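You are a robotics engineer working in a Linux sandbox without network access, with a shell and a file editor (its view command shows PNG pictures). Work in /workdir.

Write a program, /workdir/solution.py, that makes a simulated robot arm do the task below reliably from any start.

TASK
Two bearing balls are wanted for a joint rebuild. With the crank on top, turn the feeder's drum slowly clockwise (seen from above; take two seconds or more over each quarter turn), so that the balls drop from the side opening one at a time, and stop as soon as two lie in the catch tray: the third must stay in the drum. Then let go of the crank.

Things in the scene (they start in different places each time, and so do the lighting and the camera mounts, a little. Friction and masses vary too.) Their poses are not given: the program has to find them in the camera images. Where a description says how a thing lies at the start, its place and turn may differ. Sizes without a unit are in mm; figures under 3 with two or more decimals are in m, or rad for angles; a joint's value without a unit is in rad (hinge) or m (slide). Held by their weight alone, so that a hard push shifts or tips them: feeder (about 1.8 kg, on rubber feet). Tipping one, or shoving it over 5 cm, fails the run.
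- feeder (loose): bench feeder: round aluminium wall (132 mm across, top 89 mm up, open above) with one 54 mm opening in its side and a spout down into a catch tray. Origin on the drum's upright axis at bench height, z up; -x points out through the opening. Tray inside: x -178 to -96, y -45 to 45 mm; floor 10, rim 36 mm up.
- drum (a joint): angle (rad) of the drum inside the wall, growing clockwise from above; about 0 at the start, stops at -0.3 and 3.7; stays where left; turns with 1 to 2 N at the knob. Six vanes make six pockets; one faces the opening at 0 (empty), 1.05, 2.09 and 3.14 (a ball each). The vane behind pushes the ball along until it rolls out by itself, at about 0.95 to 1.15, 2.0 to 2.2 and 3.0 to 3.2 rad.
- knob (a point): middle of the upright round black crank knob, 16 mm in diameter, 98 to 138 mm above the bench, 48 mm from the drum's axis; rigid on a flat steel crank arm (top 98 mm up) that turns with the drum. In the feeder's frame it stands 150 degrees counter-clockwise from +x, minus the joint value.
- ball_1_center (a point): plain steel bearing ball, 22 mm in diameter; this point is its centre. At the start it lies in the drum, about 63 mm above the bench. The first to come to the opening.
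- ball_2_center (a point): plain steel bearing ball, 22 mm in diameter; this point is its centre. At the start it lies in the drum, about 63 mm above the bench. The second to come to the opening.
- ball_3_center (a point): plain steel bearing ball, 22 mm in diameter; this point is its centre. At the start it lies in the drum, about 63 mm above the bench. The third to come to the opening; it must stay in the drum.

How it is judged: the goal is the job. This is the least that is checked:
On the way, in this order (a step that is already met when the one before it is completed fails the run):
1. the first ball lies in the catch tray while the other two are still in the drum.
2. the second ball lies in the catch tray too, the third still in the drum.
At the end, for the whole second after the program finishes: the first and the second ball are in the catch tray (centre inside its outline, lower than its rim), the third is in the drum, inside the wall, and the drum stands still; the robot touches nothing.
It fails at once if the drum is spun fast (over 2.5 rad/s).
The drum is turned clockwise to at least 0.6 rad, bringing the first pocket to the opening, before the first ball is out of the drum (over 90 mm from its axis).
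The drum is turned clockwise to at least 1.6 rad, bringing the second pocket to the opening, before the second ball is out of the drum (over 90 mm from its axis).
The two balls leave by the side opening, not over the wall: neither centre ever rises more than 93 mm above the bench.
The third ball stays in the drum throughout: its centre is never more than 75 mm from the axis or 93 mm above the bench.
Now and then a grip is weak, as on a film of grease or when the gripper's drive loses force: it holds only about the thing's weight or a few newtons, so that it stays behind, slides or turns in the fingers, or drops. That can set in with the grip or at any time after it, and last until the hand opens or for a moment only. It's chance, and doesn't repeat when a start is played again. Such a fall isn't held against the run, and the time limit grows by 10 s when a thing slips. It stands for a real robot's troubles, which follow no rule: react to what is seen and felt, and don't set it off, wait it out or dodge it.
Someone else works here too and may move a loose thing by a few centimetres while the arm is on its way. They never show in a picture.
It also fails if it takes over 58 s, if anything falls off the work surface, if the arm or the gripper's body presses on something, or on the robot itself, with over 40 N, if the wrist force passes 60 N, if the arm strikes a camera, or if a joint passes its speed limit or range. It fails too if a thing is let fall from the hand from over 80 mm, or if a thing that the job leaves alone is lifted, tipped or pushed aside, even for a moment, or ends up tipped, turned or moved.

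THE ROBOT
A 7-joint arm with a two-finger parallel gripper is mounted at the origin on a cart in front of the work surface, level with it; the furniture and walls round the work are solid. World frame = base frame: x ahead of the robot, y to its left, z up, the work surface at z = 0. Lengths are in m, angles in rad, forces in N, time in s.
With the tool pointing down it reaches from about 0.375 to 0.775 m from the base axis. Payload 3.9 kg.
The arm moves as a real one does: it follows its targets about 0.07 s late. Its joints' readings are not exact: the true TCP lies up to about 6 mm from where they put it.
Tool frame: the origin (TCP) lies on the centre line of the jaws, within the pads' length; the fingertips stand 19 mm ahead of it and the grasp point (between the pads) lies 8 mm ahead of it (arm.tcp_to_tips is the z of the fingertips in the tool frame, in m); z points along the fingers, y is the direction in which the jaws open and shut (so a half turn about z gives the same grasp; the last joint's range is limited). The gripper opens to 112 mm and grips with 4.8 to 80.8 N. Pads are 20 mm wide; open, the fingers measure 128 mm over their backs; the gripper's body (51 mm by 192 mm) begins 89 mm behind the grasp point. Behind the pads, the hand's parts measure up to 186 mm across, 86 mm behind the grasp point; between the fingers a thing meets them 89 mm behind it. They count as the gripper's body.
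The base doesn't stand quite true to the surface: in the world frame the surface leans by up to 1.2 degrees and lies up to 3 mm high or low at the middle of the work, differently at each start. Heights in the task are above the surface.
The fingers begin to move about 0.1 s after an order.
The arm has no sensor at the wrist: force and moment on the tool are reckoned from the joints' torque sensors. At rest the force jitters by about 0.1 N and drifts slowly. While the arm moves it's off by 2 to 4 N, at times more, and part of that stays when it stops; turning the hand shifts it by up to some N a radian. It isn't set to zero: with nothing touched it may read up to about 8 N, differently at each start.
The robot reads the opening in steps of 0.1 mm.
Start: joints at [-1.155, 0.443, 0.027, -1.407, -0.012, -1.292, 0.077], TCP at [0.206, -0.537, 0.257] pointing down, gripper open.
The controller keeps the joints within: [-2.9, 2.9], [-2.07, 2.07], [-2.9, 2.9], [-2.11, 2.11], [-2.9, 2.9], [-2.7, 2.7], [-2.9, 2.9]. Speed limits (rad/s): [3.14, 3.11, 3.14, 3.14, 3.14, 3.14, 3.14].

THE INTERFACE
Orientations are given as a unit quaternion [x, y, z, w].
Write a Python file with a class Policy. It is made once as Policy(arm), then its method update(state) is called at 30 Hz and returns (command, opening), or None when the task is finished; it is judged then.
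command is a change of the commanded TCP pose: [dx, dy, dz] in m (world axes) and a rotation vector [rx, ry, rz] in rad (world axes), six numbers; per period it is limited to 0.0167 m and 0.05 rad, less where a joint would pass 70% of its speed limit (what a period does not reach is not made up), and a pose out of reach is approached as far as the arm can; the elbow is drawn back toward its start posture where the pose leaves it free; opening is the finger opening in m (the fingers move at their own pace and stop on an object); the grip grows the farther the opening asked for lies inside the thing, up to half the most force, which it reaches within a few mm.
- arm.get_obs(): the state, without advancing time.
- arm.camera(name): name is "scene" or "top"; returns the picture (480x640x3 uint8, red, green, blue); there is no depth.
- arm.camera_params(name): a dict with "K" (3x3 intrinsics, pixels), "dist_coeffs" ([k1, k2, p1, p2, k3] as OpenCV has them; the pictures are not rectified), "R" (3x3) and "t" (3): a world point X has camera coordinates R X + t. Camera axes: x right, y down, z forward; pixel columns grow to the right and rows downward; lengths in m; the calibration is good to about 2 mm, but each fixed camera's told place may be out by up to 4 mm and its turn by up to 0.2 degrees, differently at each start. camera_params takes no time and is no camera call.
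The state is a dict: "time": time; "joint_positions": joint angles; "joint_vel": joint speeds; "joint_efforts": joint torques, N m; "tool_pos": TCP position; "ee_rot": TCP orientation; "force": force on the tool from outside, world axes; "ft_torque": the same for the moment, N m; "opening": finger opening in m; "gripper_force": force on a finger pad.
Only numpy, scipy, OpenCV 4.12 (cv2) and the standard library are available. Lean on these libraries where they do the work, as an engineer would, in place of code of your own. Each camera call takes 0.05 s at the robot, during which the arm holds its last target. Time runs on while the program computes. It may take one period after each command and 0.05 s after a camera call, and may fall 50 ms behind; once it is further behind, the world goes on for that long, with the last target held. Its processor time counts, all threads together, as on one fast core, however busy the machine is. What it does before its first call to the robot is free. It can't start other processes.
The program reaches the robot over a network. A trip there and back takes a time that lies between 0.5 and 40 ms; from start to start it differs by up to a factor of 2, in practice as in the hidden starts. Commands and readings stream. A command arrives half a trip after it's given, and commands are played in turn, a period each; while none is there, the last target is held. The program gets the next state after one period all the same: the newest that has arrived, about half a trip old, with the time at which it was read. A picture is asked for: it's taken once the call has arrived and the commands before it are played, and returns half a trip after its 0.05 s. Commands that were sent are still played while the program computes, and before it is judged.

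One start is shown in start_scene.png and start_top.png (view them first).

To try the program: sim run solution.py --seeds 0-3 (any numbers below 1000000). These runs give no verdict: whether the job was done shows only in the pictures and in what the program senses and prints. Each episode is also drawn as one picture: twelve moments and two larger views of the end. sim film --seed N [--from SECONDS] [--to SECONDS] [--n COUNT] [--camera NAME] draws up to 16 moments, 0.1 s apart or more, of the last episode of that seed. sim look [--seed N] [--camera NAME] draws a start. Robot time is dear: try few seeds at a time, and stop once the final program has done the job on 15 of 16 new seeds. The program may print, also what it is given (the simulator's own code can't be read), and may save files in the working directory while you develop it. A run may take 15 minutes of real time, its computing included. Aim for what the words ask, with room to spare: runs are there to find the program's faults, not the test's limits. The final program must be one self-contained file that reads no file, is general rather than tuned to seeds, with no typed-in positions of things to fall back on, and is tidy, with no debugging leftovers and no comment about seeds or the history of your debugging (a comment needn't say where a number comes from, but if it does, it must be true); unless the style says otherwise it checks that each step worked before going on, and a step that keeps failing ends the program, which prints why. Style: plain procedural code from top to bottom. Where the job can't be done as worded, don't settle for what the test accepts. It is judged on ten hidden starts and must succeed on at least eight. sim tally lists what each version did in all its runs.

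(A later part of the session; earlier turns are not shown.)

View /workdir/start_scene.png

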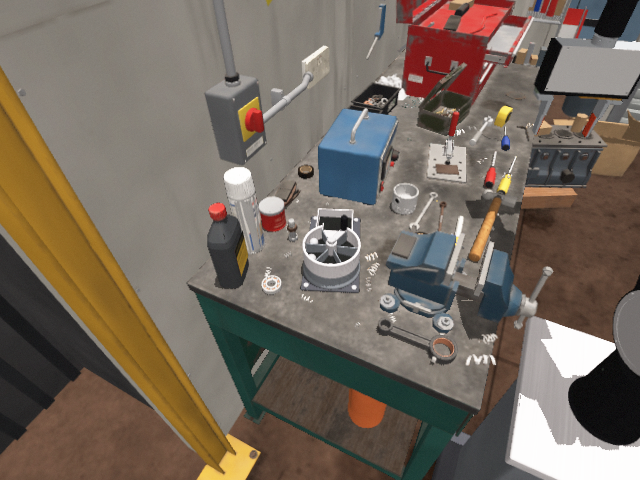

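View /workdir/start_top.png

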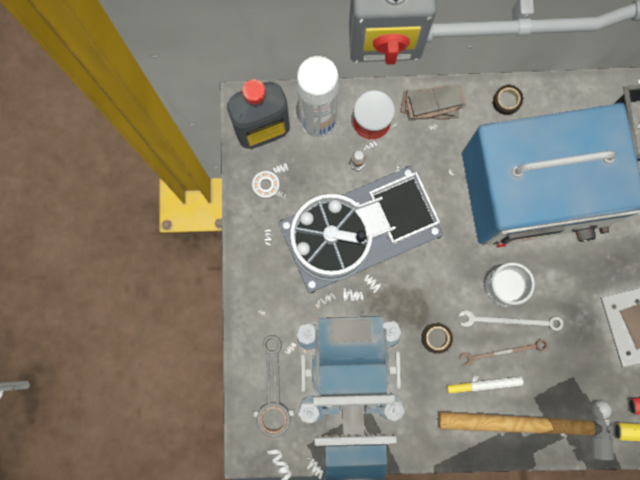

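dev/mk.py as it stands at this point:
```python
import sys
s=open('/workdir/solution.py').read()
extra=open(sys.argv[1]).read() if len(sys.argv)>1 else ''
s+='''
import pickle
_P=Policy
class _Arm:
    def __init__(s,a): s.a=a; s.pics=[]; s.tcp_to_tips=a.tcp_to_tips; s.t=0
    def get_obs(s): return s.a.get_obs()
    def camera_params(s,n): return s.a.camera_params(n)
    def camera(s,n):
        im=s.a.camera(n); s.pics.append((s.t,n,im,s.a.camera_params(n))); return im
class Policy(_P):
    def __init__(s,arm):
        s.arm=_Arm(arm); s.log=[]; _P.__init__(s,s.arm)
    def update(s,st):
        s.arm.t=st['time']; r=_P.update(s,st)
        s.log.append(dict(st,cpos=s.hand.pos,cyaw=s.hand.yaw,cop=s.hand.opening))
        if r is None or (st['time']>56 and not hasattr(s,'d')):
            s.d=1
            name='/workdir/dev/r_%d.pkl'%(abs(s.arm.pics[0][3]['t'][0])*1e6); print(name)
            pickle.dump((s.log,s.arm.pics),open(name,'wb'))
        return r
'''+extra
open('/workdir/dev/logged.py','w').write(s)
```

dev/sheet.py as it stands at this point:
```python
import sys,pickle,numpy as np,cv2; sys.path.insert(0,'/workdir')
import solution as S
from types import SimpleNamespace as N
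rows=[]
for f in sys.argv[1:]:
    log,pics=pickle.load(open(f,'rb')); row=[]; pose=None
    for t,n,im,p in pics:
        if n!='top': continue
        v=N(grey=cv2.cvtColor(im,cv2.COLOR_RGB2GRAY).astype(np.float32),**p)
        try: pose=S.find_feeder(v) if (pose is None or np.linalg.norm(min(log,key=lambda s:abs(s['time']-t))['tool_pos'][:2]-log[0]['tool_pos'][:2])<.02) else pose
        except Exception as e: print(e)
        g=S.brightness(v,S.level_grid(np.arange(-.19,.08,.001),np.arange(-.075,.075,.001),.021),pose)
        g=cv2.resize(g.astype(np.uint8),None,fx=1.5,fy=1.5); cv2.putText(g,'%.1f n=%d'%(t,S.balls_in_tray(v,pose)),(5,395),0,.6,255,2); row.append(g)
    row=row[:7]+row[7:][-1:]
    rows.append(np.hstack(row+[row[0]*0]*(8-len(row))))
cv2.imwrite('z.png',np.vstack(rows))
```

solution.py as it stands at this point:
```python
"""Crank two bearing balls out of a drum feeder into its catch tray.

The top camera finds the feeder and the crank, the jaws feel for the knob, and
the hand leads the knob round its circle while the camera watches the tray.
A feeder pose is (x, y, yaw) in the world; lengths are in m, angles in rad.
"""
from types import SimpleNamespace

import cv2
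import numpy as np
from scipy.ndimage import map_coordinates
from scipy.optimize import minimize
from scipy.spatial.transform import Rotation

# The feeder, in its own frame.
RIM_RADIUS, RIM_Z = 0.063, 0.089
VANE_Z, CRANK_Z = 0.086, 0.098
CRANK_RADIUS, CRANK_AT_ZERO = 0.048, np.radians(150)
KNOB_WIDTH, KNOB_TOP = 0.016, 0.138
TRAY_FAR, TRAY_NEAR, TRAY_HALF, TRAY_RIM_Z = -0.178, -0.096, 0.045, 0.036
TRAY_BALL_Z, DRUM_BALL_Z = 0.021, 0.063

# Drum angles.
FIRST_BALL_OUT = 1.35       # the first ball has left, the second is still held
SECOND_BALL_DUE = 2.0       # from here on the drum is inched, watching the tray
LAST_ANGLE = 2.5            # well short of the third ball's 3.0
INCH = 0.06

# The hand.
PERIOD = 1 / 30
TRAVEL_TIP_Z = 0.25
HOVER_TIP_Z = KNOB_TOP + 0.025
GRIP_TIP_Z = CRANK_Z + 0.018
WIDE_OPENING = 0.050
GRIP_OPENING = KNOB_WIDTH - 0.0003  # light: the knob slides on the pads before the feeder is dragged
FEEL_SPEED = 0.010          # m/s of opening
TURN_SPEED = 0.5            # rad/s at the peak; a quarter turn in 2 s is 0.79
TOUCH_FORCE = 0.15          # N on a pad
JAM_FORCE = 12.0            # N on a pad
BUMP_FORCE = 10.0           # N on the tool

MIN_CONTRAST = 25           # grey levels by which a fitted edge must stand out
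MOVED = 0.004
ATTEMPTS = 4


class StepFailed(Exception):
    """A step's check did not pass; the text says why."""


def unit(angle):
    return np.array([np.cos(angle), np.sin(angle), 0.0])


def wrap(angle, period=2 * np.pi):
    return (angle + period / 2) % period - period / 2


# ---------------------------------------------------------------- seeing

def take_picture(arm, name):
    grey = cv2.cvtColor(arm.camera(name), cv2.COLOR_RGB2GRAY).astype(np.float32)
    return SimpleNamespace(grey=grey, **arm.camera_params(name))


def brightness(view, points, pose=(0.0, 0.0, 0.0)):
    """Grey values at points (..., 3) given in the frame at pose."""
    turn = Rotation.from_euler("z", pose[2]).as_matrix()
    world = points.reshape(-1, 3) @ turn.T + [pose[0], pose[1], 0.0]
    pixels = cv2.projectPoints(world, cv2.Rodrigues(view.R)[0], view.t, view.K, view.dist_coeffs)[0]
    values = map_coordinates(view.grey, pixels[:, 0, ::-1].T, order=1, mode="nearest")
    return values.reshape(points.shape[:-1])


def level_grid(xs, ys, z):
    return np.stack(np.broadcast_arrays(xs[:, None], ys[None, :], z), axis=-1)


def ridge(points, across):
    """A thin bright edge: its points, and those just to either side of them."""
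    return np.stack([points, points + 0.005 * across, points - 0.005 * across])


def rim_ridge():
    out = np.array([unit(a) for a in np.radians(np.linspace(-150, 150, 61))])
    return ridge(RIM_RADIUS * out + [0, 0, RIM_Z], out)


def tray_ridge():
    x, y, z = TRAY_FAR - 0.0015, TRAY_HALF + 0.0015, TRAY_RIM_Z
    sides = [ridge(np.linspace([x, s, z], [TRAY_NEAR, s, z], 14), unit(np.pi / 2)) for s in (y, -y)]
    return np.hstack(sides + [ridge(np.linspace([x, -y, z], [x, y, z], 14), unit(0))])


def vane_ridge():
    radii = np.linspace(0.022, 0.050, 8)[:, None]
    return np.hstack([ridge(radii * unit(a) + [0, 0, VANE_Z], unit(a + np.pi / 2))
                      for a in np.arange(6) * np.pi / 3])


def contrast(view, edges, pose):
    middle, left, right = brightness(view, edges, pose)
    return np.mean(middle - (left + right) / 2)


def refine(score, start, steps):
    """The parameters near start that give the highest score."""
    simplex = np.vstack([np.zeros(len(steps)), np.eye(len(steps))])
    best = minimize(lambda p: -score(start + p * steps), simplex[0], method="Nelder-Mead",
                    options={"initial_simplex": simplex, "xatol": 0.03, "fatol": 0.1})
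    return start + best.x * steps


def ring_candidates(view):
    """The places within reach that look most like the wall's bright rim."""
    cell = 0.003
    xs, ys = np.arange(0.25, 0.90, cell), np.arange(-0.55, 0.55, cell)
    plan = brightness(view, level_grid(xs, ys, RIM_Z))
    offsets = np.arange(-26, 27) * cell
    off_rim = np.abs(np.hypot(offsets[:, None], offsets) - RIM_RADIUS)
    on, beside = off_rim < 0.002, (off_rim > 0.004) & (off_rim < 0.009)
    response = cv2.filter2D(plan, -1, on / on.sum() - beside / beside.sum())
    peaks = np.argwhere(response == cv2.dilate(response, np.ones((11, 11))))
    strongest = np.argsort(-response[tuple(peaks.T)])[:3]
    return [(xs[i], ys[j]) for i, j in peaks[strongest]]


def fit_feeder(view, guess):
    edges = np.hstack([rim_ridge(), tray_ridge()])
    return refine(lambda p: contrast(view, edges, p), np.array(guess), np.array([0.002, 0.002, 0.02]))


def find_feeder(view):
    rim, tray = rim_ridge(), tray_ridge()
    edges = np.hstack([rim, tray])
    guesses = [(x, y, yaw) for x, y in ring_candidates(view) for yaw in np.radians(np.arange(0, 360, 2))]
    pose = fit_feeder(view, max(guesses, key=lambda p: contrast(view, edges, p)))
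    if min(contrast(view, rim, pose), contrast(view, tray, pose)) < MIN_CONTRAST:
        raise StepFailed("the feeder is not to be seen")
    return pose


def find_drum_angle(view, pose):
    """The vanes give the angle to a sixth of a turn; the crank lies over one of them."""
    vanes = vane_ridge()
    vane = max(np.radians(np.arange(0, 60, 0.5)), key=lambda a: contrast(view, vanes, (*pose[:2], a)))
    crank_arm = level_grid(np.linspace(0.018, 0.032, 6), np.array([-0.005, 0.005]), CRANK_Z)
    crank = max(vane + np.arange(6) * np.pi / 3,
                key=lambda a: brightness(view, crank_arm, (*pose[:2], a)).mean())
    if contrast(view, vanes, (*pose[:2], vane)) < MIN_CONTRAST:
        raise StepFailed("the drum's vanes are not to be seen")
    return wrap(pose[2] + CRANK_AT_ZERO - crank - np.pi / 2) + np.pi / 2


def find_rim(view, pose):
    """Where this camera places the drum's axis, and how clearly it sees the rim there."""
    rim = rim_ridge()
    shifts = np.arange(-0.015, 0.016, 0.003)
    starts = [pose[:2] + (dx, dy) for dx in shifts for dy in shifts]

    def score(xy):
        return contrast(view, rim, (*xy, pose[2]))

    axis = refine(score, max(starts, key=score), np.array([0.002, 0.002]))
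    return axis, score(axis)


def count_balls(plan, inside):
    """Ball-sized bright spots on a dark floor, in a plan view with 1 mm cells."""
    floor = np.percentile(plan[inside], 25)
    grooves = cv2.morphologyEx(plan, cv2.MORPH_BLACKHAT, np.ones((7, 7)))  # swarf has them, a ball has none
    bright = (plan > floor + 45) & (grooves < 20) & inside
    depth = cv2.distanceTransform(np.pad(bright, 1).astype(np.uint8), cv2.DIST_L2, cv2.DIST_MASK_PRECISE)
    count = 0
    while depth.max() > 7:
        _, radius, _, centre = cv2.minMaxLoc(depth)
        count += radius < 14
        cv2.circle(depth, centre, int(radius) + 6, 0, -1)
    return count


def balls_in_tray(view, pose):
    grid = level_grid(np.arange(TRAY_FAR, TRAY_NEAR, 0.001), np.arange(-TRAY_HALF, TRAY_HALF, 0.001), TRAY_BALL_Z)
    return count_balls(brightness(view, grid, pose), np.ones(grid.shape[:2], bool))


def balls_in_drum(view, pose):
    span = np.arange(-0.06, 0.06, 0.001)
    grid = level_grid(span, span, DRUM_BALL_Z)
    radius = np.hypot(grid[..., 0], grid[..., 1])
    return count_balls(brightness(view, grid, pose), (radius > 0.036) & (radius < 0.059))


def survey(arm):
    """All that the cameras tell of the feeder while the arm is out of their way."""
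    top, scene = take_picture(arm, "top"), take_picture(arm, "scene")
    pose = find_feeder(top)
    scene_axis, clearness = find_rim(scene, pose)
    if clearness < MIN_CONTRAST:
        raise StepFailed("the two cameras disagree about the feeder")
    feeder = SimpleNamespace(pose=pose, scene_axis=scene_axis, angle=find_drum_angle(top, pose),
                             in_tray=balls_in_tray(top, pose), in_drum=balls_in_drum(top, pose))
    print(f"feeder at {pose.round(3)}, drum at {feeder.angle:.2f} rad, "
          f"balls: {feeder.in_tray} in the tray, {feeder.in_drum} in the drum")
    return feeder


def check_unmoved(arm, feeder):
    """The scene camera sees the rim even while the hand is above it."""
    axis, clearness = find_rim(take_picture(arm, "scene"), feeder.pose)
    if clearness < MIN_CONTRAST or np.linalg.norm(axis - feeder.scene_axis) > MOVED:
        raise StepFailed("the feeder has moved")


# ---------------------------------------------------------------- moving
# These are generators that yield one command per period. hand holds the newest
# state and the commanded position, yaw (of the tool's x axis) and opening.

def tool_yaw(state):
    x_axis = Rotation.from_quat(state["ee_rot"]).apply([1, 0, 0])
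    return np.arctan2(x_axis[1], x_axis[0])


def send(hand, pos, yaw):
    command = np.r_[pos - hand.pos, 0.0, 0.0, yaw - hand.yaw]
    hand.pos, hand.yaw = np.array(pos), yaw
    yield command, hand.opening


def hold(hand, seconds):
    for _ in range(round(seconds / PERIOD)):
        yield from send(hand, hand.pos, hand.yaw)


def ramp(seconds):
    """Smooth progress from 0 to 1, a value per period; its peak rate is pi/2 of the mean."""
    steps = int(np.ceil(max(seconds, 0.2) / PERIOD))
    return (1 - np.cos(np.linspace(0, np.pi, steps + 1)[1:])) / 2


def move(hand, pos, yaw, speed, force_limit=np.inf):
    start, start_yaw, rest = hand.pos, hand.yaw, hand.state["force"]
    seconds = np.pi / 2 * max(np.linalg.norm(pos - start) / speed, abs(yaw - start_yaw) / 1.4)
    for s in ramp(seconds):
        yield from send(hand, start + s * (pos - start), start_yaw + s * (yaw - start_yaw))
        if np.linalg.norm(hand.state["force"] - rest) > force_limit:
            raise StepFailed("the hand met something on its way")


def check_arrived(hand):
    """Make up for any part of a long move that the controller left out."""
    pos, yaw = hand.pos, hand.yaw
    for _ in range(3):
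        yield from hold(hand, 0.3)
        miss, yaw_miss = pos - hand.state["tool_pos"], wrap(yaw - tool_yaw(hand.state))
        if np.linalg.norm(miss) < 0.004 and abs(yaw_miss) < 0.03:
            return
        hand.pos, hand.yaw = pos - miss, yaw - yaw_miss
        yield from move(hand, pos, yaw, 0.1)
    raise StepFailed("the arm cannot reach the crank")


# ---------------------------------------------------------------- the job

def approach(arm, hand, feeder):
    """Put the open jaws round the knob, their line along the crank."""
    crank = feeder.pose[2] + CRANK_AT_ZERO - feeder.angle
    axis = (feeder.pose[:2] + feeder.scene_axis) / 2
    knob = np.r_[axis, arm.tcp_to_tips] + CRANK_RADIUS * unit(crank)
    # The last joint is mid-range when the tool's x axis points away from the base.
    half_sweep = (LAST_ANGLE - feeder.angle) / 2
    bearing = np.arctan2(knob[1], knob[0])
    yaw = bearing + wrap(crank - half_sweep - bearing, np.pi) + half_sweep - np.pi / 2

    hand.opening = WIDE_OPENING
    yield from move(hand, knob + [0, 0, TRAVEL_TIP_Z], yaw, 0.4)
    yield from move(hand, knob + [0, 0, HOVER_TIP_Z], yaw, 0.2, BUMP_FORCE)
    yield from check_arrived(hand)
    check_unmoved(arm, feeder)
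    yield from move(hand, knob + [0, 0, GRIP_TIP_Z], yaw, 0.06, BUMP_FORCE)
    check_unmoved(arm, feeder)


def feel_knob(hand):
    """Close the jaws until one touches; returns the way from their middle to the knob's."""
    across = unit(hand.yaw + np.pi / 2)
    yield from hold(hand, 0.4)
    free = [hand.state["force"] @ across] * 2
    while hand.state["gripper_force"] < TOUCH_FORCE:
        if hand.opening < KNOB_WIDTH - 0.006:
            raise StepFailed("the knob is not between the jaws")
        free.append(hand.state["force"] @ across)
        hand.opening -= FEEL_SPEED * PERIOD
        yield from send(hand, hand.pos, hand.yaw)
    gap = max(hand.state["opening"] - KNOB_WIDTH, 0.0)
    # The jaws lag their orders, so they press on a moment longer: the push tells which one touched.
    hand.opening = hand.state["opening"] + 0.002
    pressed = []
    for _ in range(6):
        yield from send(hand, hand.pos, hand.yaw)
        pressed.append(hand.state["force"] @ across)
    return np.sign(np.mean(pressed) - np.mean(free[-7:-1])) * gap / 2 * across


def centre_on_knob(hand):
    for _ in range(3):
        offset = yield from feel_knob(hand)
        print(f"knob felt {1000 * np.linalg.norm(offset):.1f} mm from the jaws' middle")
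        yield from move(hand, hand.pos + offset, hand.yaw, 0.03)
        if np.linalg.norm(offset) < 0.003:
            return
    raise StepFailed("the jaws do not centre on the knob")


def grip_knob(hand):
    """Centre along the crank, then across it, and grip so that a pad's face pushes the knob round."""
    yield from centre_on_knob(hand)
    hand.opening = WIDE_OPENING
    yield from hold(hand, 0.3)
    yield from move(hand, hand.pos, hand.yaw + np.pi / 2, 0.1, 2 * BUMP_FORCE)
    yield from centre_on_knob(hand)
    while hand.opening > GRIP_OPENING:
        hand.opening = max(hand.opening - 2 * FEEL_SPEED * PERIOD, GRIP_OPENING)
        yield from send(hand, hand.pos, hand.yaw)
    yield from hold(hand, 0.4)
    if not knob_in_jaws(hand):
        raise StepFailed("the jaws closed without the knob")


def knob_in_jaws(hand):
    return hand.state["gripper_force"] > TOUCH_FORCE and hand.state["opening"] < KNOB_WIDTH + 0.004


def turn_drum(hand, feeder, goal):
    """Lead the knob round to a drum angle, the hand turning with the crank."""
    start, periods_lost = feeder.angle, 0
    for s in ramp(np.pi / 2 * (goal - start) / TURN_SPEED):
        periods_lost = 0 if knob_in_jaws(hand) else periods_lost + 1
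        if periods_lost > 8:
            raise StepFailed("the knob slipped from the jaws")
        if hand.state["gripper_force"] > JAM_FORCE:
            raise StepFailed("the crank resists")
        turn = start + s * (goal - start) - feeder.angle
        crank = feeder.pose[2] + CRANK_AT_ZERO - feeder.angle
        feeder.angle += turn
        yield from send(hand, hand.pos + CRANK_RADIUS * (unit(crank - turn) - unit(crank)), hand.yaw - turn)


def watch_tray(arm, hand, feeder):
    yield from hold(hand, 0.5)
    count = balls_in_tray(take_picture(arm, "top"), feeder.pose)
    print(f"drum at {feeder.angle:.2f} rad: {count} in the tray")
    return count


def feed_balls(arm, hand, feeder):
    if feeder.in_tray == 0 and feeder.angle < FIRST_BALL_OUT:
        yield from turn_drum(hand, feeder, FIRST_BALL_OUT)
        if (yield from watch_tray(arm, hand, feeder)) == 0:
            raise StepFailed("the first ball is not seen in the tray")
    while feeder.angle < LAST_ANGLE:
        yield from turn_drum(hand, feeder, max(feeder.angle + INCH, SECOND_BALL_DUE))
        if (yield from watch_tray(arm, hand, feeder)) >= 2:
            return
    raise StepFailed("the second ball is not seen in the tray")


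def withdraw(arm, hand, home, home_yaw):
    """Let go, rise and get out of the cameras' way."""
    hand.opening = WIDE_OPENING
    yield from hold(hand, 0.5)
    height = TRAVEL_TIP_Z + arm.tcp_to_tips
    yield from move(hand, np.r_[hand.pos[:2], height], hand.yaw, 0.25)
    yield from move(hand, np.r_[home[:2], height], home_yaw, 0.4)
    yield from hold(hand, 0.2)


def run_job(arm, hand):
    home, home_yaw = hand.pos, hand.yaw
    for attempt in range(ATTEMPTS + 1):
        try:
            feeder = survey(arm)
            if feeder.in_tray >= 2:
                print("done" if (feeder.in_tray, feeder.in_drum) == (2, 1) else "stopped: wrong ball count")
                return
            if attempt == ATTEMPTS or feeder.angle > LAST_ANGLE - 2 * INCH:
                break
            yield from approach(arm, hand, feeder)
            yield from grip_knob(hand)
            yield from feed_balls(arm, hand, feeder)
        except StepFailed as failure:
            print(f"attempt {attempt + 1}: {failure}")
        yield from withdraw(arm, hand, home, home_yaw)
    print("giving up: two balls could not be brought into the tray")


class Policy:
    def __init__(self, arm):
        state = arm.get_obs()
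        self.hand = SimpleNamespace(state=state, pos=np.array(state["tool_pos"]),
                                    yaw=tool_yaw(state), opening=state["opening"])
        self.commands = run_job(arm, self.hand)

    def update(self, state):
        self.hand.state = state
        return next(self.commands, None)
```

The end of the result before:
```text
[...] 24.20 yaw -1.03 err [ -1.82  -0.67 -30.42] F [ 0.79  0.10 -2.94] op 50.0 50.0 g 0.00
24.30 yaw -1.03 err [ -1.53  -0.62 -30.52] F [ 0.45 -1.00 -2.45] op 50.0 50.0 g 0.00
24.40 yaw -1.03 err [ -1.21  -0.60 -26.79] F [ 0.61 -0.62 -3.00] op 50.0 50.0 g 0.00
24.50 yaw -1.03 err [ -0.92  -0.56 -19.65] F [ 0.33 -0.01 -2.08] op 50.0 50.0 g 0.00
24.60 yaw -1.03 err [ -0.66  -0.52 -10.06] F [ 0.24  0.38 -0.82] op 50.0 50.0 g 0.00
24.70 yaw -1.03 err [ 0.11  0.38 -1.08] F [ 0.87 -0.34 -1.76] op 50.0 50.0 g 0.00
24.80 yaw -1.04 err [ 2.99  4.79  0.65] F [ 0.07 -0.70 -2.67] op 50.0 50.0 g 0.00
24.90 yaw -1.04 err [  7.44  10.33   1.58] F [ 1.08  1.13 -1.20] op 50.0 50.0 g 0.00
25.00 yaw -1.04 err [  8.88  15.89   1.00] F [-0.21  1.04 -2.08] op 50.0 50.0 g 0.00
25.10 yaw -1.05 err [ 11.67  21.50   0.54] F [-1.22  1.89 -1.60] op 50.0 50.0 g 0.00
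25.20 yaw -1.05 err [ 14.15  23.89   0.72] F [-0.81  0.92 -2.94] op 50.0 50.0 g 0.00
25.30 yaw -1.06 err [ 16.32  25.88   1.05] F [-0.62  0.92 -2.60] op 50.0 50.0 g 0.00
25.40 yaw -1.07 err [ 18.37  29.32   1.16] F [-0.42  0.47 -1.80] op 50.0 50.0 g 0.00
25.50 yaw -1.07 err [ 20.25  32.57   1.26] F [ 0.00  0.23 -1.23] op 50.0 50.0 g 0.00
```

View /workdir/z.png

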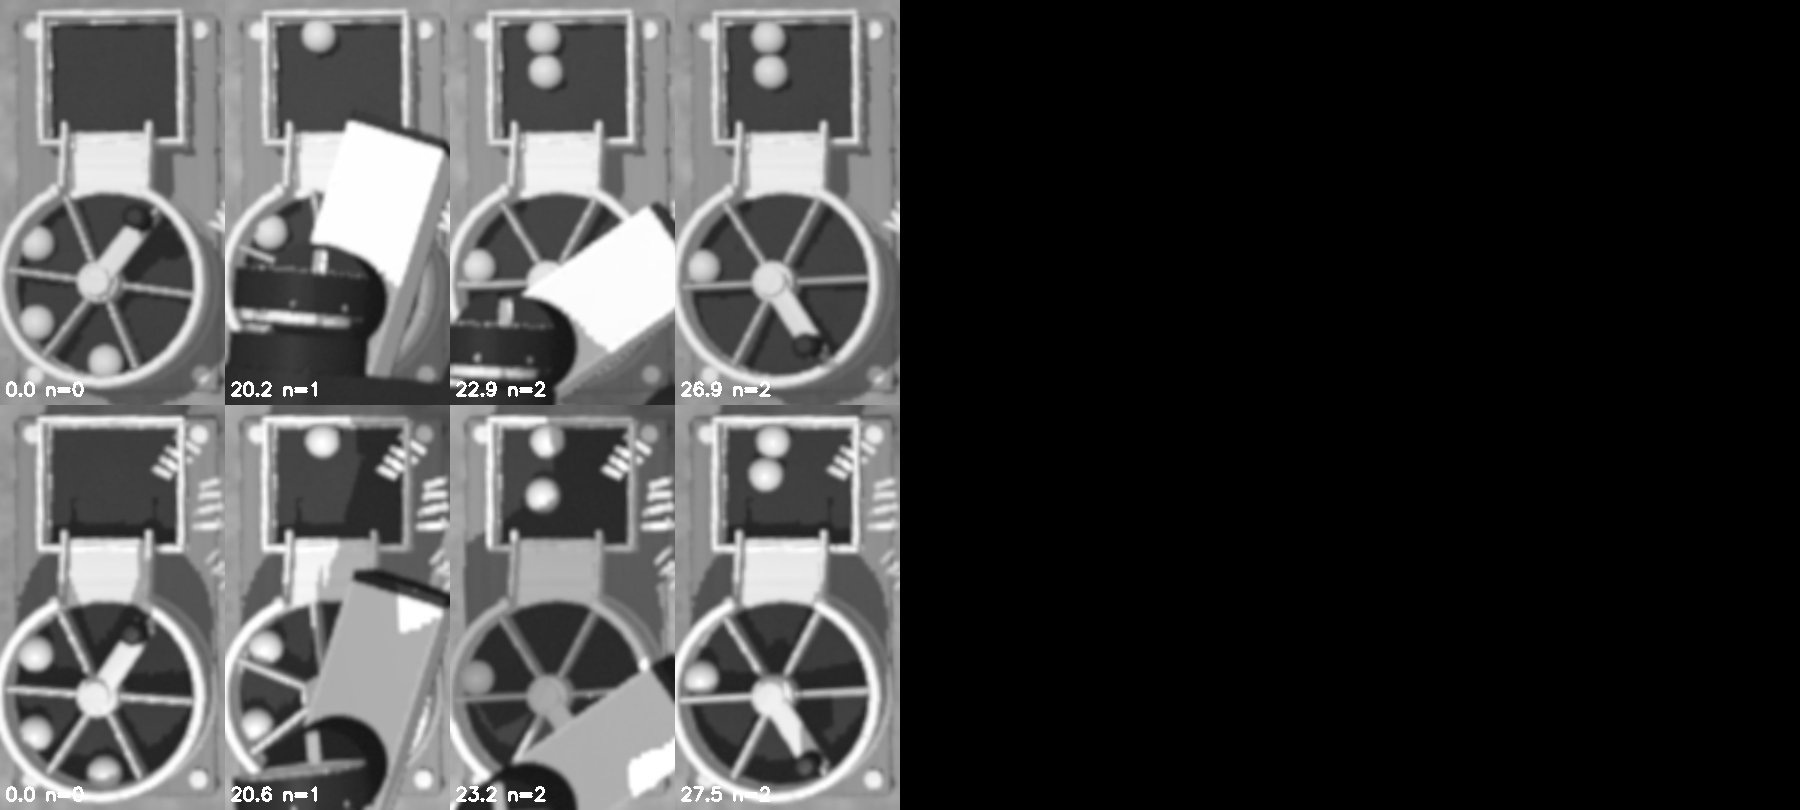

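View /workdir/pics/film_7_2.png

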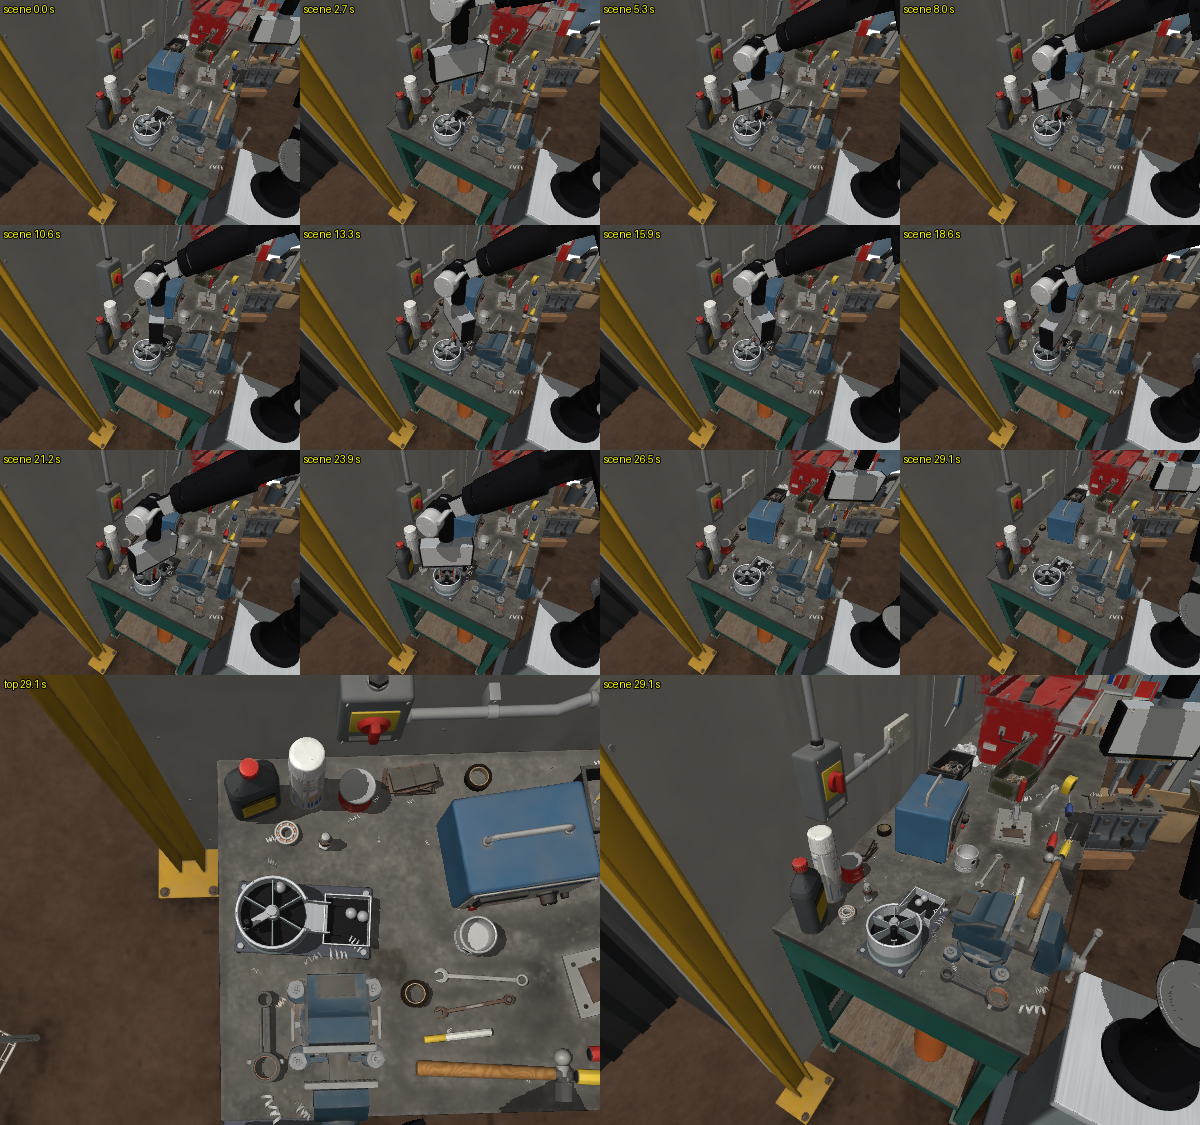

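```bash
cd /workdir; python3 - <<'E'
s=open('solution.py').read()
s=s.replace("KNOB_WIDTH - 0.0003 ","KNOB_WIDTH - 0.0002 ")
s=s.replace('''    if feeder.in_tray == 0 and feeder.angle < FIRST_BALL_OUT:''','''    """Turn until one ball is out, then on until the tray holds all but the last."""
    wanted = max(2, feeder.in_tray + feeder.in_drum - 1)
    if feeder.angle < FIRST_BALL_OUT:''')
s=s.replace("feeder)) >= 2:","feeder)) >= wanted:")
s=s.replace('''            if feeder.in_tray >= 2:
                print("done" if (feeder.in_tray, feeder.in_drum) == (2, 1) else "stopped: wrong ball count")
''','''            if feeder.in_tray >= 2 and feeder.in_drum == 1:
                print("done: two balls in the tray, the third in the drum")
''')
open('solution.py','w').write(s)
E
python3 dev/mk.py; sim run dev/logged.py --seeds 3-8 | tee dev/out.txt;  python3 dev/sheet.py $(grep -o '/workdir/dev/r_.*pkl' dev/out.txt | uniq)
```

View /workdir/z.png

```text
seed 3: ran (30.36 s, 0.31 s of it while the program computed)
  peaks (forces smoothed over 0.04 s; joint_speed as a share of its limit): {'wrist_N': 5.59, 'joint_speed': 0.41}
  printed:
    feeder at [ 0.598 -0.048  1.868], drum at 0.04 rad, balls: 0 in the tray, 3 in the drum
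    knob felt 3.8 mm from the jaws' middle
    knob felt 0.0 mm from the jaws' middle
    knob felt 2.4 mm from the jaws' middle
    drum at 1.35 rad: 2 in the tray
    drum at 2.00 rad: 2 in the tray
    feeder at [ 0.598 -0.048  1.869], drum at 2.03 rad, balls: 2 in the tray, 1 in the drum
    done: two balls in the tray, the third in the drum
    /workdir/dev/r_45929.pkl
seed 4: ran (30.2 s, 0.3 s of it while the program computed)
  peaks (forces smoothed over 0.04 s; joint_speed as a share of its limit): {'wrist_N': 8.44, 'joint_speed': 0.41}
  printed:
    feeder at [ 0.659 -0.093  1.476], drum at 0.11 rad, balls: 0 in the tray, 3 in the drum
    knob felt 4.9 mm from the jaws' middle
    knob felt 0.2 mm from the jaws' middle
    knob felt 1.8 mm from the jaws' middle
    drum at 1.35 rad: 1 in the tray
    drum at 2.00 rad: 2 in the tray
    feeder at [ 0.659 -0.094  1.476], drum at 2.08 rad, balls: 2 in the tray, 1 in the drum
    done: two balls in the tray, the third in the drum
    /workdir/dev/r_46062.pkl
seed 5: ran (27.92 s, 0.33 s of it while the program computed)
  peaks (forces smoothed over 0.04 s; joint_speed as a share of its limit): {'wrist_N': 6.71, 'joint_speed': 0.41}
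  printed:
    feeder at [ 0.593 -0.125  1.634], drum at 0.19 rad, balls: 0 in the tray, 3 in the drum
    knob felt 1.5 mm from the jaws' middle
    knob felt 1.5 mm from the jaws' middle
    drum at 1.35 rad: 3 in the tray
    drum at 2.00 rad: 2 in the tray
    feeder at [ 0.593 -0.125  1.634], drum at 2.07 rad, balls: 2 in the tray, 1 in the drum
    done: two balls in the tray, the third in the drum
    /workdir/dev/r_46933.pkl
seed 6: ran (31.29 s, 0.28 s of it while the program computed)
  peaks (forces smoothed over 0.04 s; joint_speed as a share of its limit): {'wrist_N': 7.38, 'joint_speed': 0.41}
  printed:
    feeder at [ 0.635 -0.067  1.701], drum at 0.18 rad, balls: 0 in the tray, 3 in the drum
    knob felt 3.1 mm from the jaws' middle
    knob felt 0.0 mm from the jaws' middle
    knob felt 5.6 mm from the jaws' middle
    knob felt 0.0 mm from the jaws' middle
    drum at 1.35 rad: 1 in the tray
    drum at 2.00 rad: 2 in the tray
    feeder at [ 0.635 -0.067  1.7  ], drum at 2.07 rad, balls: 2 in the tray, 1 in the drum
    done: two balls in the tray, the third in the drum
    /workdir/dev/r_77681.pkl
seed 7: ran (28.86 s, 0.3 s of it while the program computed)
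  peaks (forces smoothed over 0.04 s; joint_speed as a share of its limit): {'wrist_N': 7.45, 'joint_speed': 0.41}
  printed:
    feeder at [ 0.597 -0.103  1.597], drum at -0.02 rad, balls: 0 in the tray, 3 in the drum
    knob felt 1.7 mm from the jaws' middle
    knob felt 0.7 mm from the jaws' middle
    drum at 1.35 rad: 2 in the tray
    drum at 2.00 rad: 2 in the tray
    feeder at [ 0.597 -0.103  1.597], drum at 2.09 rad, balls: 2 in the tray, 1 in the drum
    done: two balls in the tray, the third in the drum
    /workdir/dev/r_69779.pkl
seed 8: ran (30.73 s, 0.3 s of it while the program computed)
  peaks (forces smoothed over 0.04 s; joint_speed as a share of its limit): {'wrist_N': 5.61, 'joint_speed': 0.41}
  printed:
    feeder at [ 0.601 -0.09   2.01 ], drum at -0.12 rad, balls: 0 in the tray, 3 in the drum
    knob felt 4.9 mm from the jaws' middle
    knob felt 0.1 mm from the jaws' middle
    knob felt 0.5 mm from the jaws' middle
    drum at 1.35 rad: 1 in the tray
    drum at 2.00 rad: 2 in the tray
    feeder at [ 0.601 -0.091  2.01 ], drum at 2.05 rad, balls: 2 in the tray, 1 in the drum
    done: two balls in the tray, the third in the drum
    /workdir/dev/r_48106.pkl
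seed 3 drawn, picture: /workdir/pics/film_13_3.png
seed 4 drawn, picture: /workdir/pics/film_13_4.png
seed 5 drawn, picture: /workdir/pics/film_13_5.png
seed 6 drawn, picture: /workdir/pics/film_13_6.png
seed 7 drawn, picture: /workdir/pics/film_13_7.png
seed 8 drawn, picture: /workdir/pics/film_13_8.png
6 run
```

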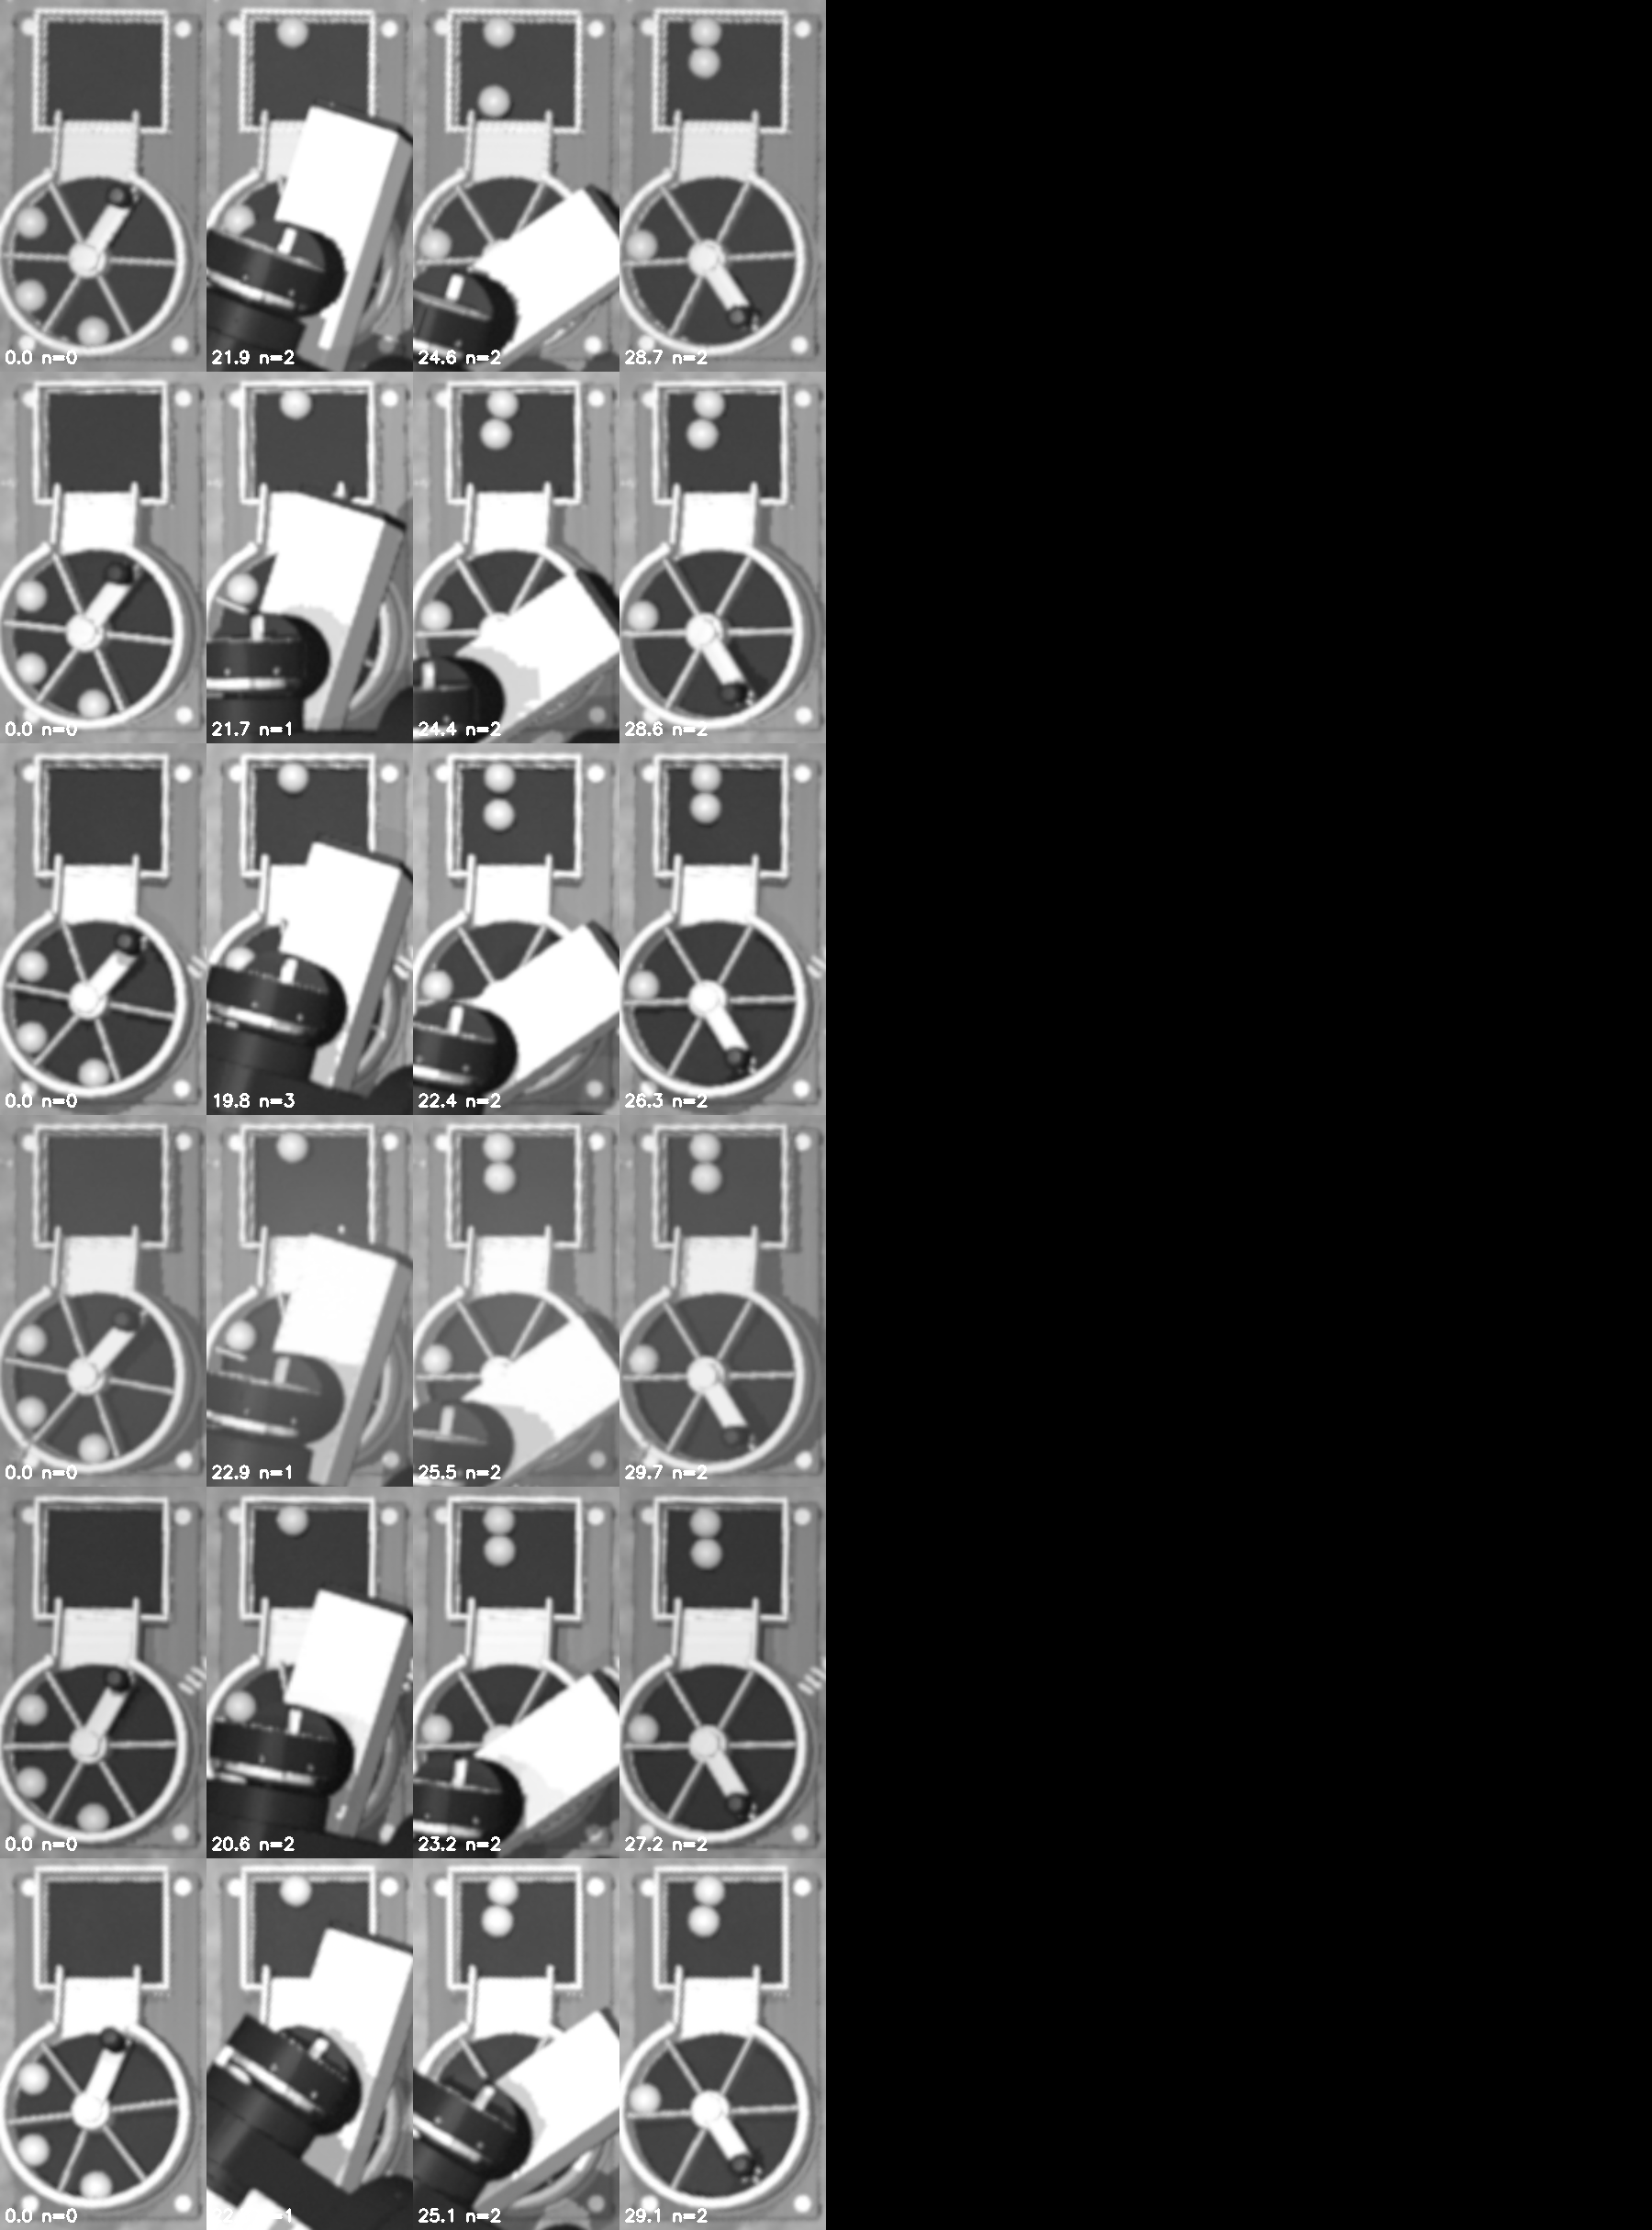

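```bash
cd /workdir; python3 - <<'E'
s=open('solution.py').read()
a=s.index("def count_balls("); b=s.index("def survey(")
s=s[:a]+'''def count_balls(plan, inside):
    """Smooth, ball-sized bright spots on a dark floor, in a plan view with 1 mm cells."""
    wider_than_ball = cv2.getStructuringElement(cv2.MORPH_ELLIPSE, (33, 33))
    spots = cv2.morphologyEx(plan, cv2.MORPH_TOPHAT, wider_than_ball)   # leaves out the hand
    grooves = cv2.morphologyEx(plan, cv2.MORPH_BLACKHAT, np.ones((7, 7)))   # swarf has them
    mask = (spots > 35) & (grooves < 20) & inside
    depth = cv2.distanceTransform(mask.astype(np.uint8), cv2.DIST_L2, cv2.DIST_MASK_PRECISE)
    count = 0
    while depth.max() > 7:
        cv2.circle(depth, cv2.minMaxLoc(depth)[3], 16, 0, -1)
        count += 1
    return count


def balls_in_tray(view, pose):
    xs, ys = np.arange(TRAY_FAR - 0.04, TRAY_NEAR + 0.04, 0.001), np.arange(-0.085, 0.085, 0.001)
    inside = np.outer((xs > TRAY_FAR) & (xs < TRAY_NEAR), np.abs(ys) < TRAY_HALF)
    return count_balls(brightness(view, level_grid(xs, ys, TRAY_BALL_Z), pose), inside)


def balls_in_drum(view, pose):
    span = np.arange(-0.08, 0.08, 0.001)
    radius = np.hypot(span[:, None], span)
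    inside = (radius > 0.036) & (radius < 0.060)
    return count_balls(brightness(view, level_grid(span, span, DRUM_BALL_Z), pose), inside)


'''+s[b:]
open('solution.py','w').write(s)
E
cat > dev/marg.py <<'E'
import sys,pickle,numpy as np,cv2,glob; sys.path.insert(0,'/workdir')
import solution as S, inspect
from types import SimpleNamespace as N
src=inspect.getsource(S.count_balls).replace('count = 0','count = []').replace('> 7:','> 4:').replace('        cv2.circle','        count.append(round(float(depth.max()),1));cv2.circle').replace('count += 1','pass')
exec(src,S.__dict__)
for f in sys.argv[1:]:
    log,pics=pickle.load(open(f,'rb')); pose=None; out=[]; sc=[]
    for t,n,im,p in pics:
        v=N(grey=cv2.cvtColor(im,cv2.COLOR_RGB2GRAY).astype(np.float32),**p)
        clear=np.linalg.norm(min(log,key=lambda s:abs(s['time']-t))['tool_pos'][:2]-log[0]['tool_pos'][:2])<.02
        if n=='top':
            if clear: pose=S.find_feeder(v); out.append(('D',S.balls_in_drum(v,pose)))
            out.append(S.balls_in_tray(v,pose))
        else:
            a,c=S.find_rim(v,pose); sc.append(((1000*(a-pose[:2])).round(1).tolist(),int(c)))
    g=np.array([(s['gripper_force'],s['opening']*1000) for s in log if abs(s['cop']-S.GRIP_OPENING)<2e-4][20:] or [(0,0)])
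    print(f,out,'\n   ',sc,'\n    grip',g.min(0).round(2),g.max(0).round(2), 'q7',min(s['joint_positions'][6] for s in log).round(2),max(s['joint_positions'][6] for s in log).round(2))
E
python3 dev/marg.py dev/r_*.pkl
```

```text
dev/r_37239.pkl [('D', [10.3, 9.9, 8.9, 5.0, 5.0, 4.5, 4.2, 4.1]), [], [9.8], [11.7, 9.4], ('D', [8.5, 5.0, 4.5, 4.1]), [10.2, 9.0, 4.1]] 
    [([-6.5, 5.7], 98), ([-6.5, 5.7], 97), ([-6.5, 5.7], 94), ([-6.6, 5.6], 101)] 
    grip [ 3.29 15.79] [ 4.74 15.79] q7 -0.88 1.14
dev/r_45929.pkl [('D', [9.8, 9.8, 9.1, 4.1]), [], [10.4], [10.8, 10.4], ('D', [9.0, 4.1]), [10.8, 9.0]] 
    [([0.4, 6.3], 101), ([0.9, 6.5], 84), ([0.7, 6.6], 82), ([0.5, 6.3], 111)] 
    grip [ 1.17 15.79] [ 2.35 15.9 ] q7 -1.35 0.68
dev/r_46062.pkl [('D', [10.3, 9.4, 9.2]), [4.2], [10.0, 4.2], [10.8, 8.9, 4.2], ('D', [9.2, 4.1, 4.1]), [10.4, 9.0, 4.2]] 
    [([5.7, -2.2], 80), ([5.5, -2.1], 74), ([5.5, -2.1], 72), ([5.5, -2.0], 84)] 
    grip [ 1.63 15.79] [ 3.59 15.9 ] q7 -0.92 1.03
dev/r_46933.pkl [('D', [9.8, 9.2, 8.5]), [], [10.0, 4.5], [11.0, 10.0], ('D', [9.2, 4.1]), [10.8, 8.9]] 
    [([4.4, 1.3], 86), ([4.5, 1.3], 83), ([4.4, 1.3], 84), ([4.5, 1.4], 92)] 
    grip [ 1.35 15.79] [ 3.1 15.9] q7 -1.1 0.78
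dev/r_48106.pkl [('D', [10.0, 10.0, 9.0, 5.4]), [4.2], [10.8, 4.1], [10.8, 9.2, 4.2], ('D', [9.8]), [10.6, 9.1, 4.2]] 
    [([4.2, 0.8], 73), ([4.3, 0.6], 71), ([4.3, 0.6], 71), ([4.2, 1.0], 77)] 
    grip [ 1.29 15.79] [ 2.75 15.9 ] q7 -1.72 0.45
dev/r_51393.pkl [('D', [9.9, 9.4, 9.4]), [4.2], [10.0], [10.8, 9.2, 4.2], ('D', [9.5]), [10.8, 9.5, 4.1]] 
    [([3.6, -0.7], 91), ([3.4, -0.2], 65), ([3.3, -0.1], 63), ([3.6, -0.4], 94)] 
    grip [ 3.03 15.79] [ 4.63 15.79] q7 -1.0 0.95
dev/r_69779.pkl [('D', [10.0, 9.8, 9.0]), [], [10.0, 4.1], [10.6, 9.0], ('D', [9.2]), [10.4, 9.5]] 
    [([-5.1, 2.0], 85), ([-5.3, 2.0], 78), ([-5.4, 2.0], 77), ([-5.1, 2.1], 93)] 
    grip [ 1.72 15.79] [ 3.35 15.9 ] q7 -1.24 0.86
dev/r_77681.pkl [('D', [9.5, 9.4, 9.1]), [], [9.8], [10.4, 9.0], ('D', [9.4]), [10.4, 9.0]] 
    [([2.9, 0.1], 72), ([2.4, 0.2], 67), ([2.4, 0.2], 68), ([2.8, 0.4], 76)] 
    grip [ 1.35 15.79] [ 3.41 15.9 ] q7 -1.07 0.83
```

```bash
cd /workdir; sed -i 's/np.arange(-0.015, 0.016, 0.003)/np.arange(-0.018, 0.019, 0.003)/' solution.py
python3 - <<'E'
import pickle,glob,numpy as np
for f in glob.glob('dev/r_*.pkl'):
    log,_=pickle.load(open(f,'rb')); F=np.array([s['force'] for s in log if 2.0<s['time']<5.2])
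    print(f, max(np.linalg.norm(F-x,axis=1).max() for x in F).round(1))
E
cat > dev/x2.py <<'E'
_Q=Policy
class Policy(_Q):
    def update(s,st):
        r=_Q.update(s,st)
        if r is not None and r[1]==GRIP_OPENING:
            s.n=getattr(s,'n',0)+1
            if 165<s.n<185: return r[0],0.03
        return r
E
python3 dev/mk.py dev/x2.py; sim run dev/logged.py --seeds 9
```

```text
dev/r_45929.pkl 4.3
dev/r_77681.pkl 3.4
dev/r_37239.pkl 4.0
dev/r_46062.pkl 3.8
dev/r_51393.pkl 3.3
dev/r_69779.pkl 3.8
dev/r_48106.pkl 3.8
dev/r_46933.pkl 3.9
seed 9: stopped at 58.00 s: out of time (58.0 s, 0.43 s of it while the program computed)
  peaks (forces smoothed over 0.04 s; joint_speed as a share of its limit): {'wrist_N': 6.22, 'joint_speed': 0.41}
  printed:
    feeder at [ 0.59  -0.088  1.999], drum at 0.12 rad, balls: 0 in the tray, 3 in the drum
    knob felt 1.6 mm from the jaws' middle
    knob felt 1.5 mm from the jaws' middle
    drum at 1.35 rad: 1 in the tray
    attempt 1: the knob slipped from the jaws
    feeder at [ 0.59  -0.088  1.999], drum at 1.55 rad, balls: 1 in the tray, 2 in the drum
    knob felt 1.0 mm from the jaws' middle
    knob felt 1.5 mm from the jaws' middle
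    attempt 2: the jaws closed without the knob
    feeder at [ 0.59  -0.088  1.999], drum at 1.55 rad, balls: 1 in the tray, 2 in the drum
    knob felt 1.3 mm from the jaws' middle
    /workdir/dev/r_45789.pkl
seed 9 drawn, picture: /workdir/pics/film_14_9.png
1 run
```

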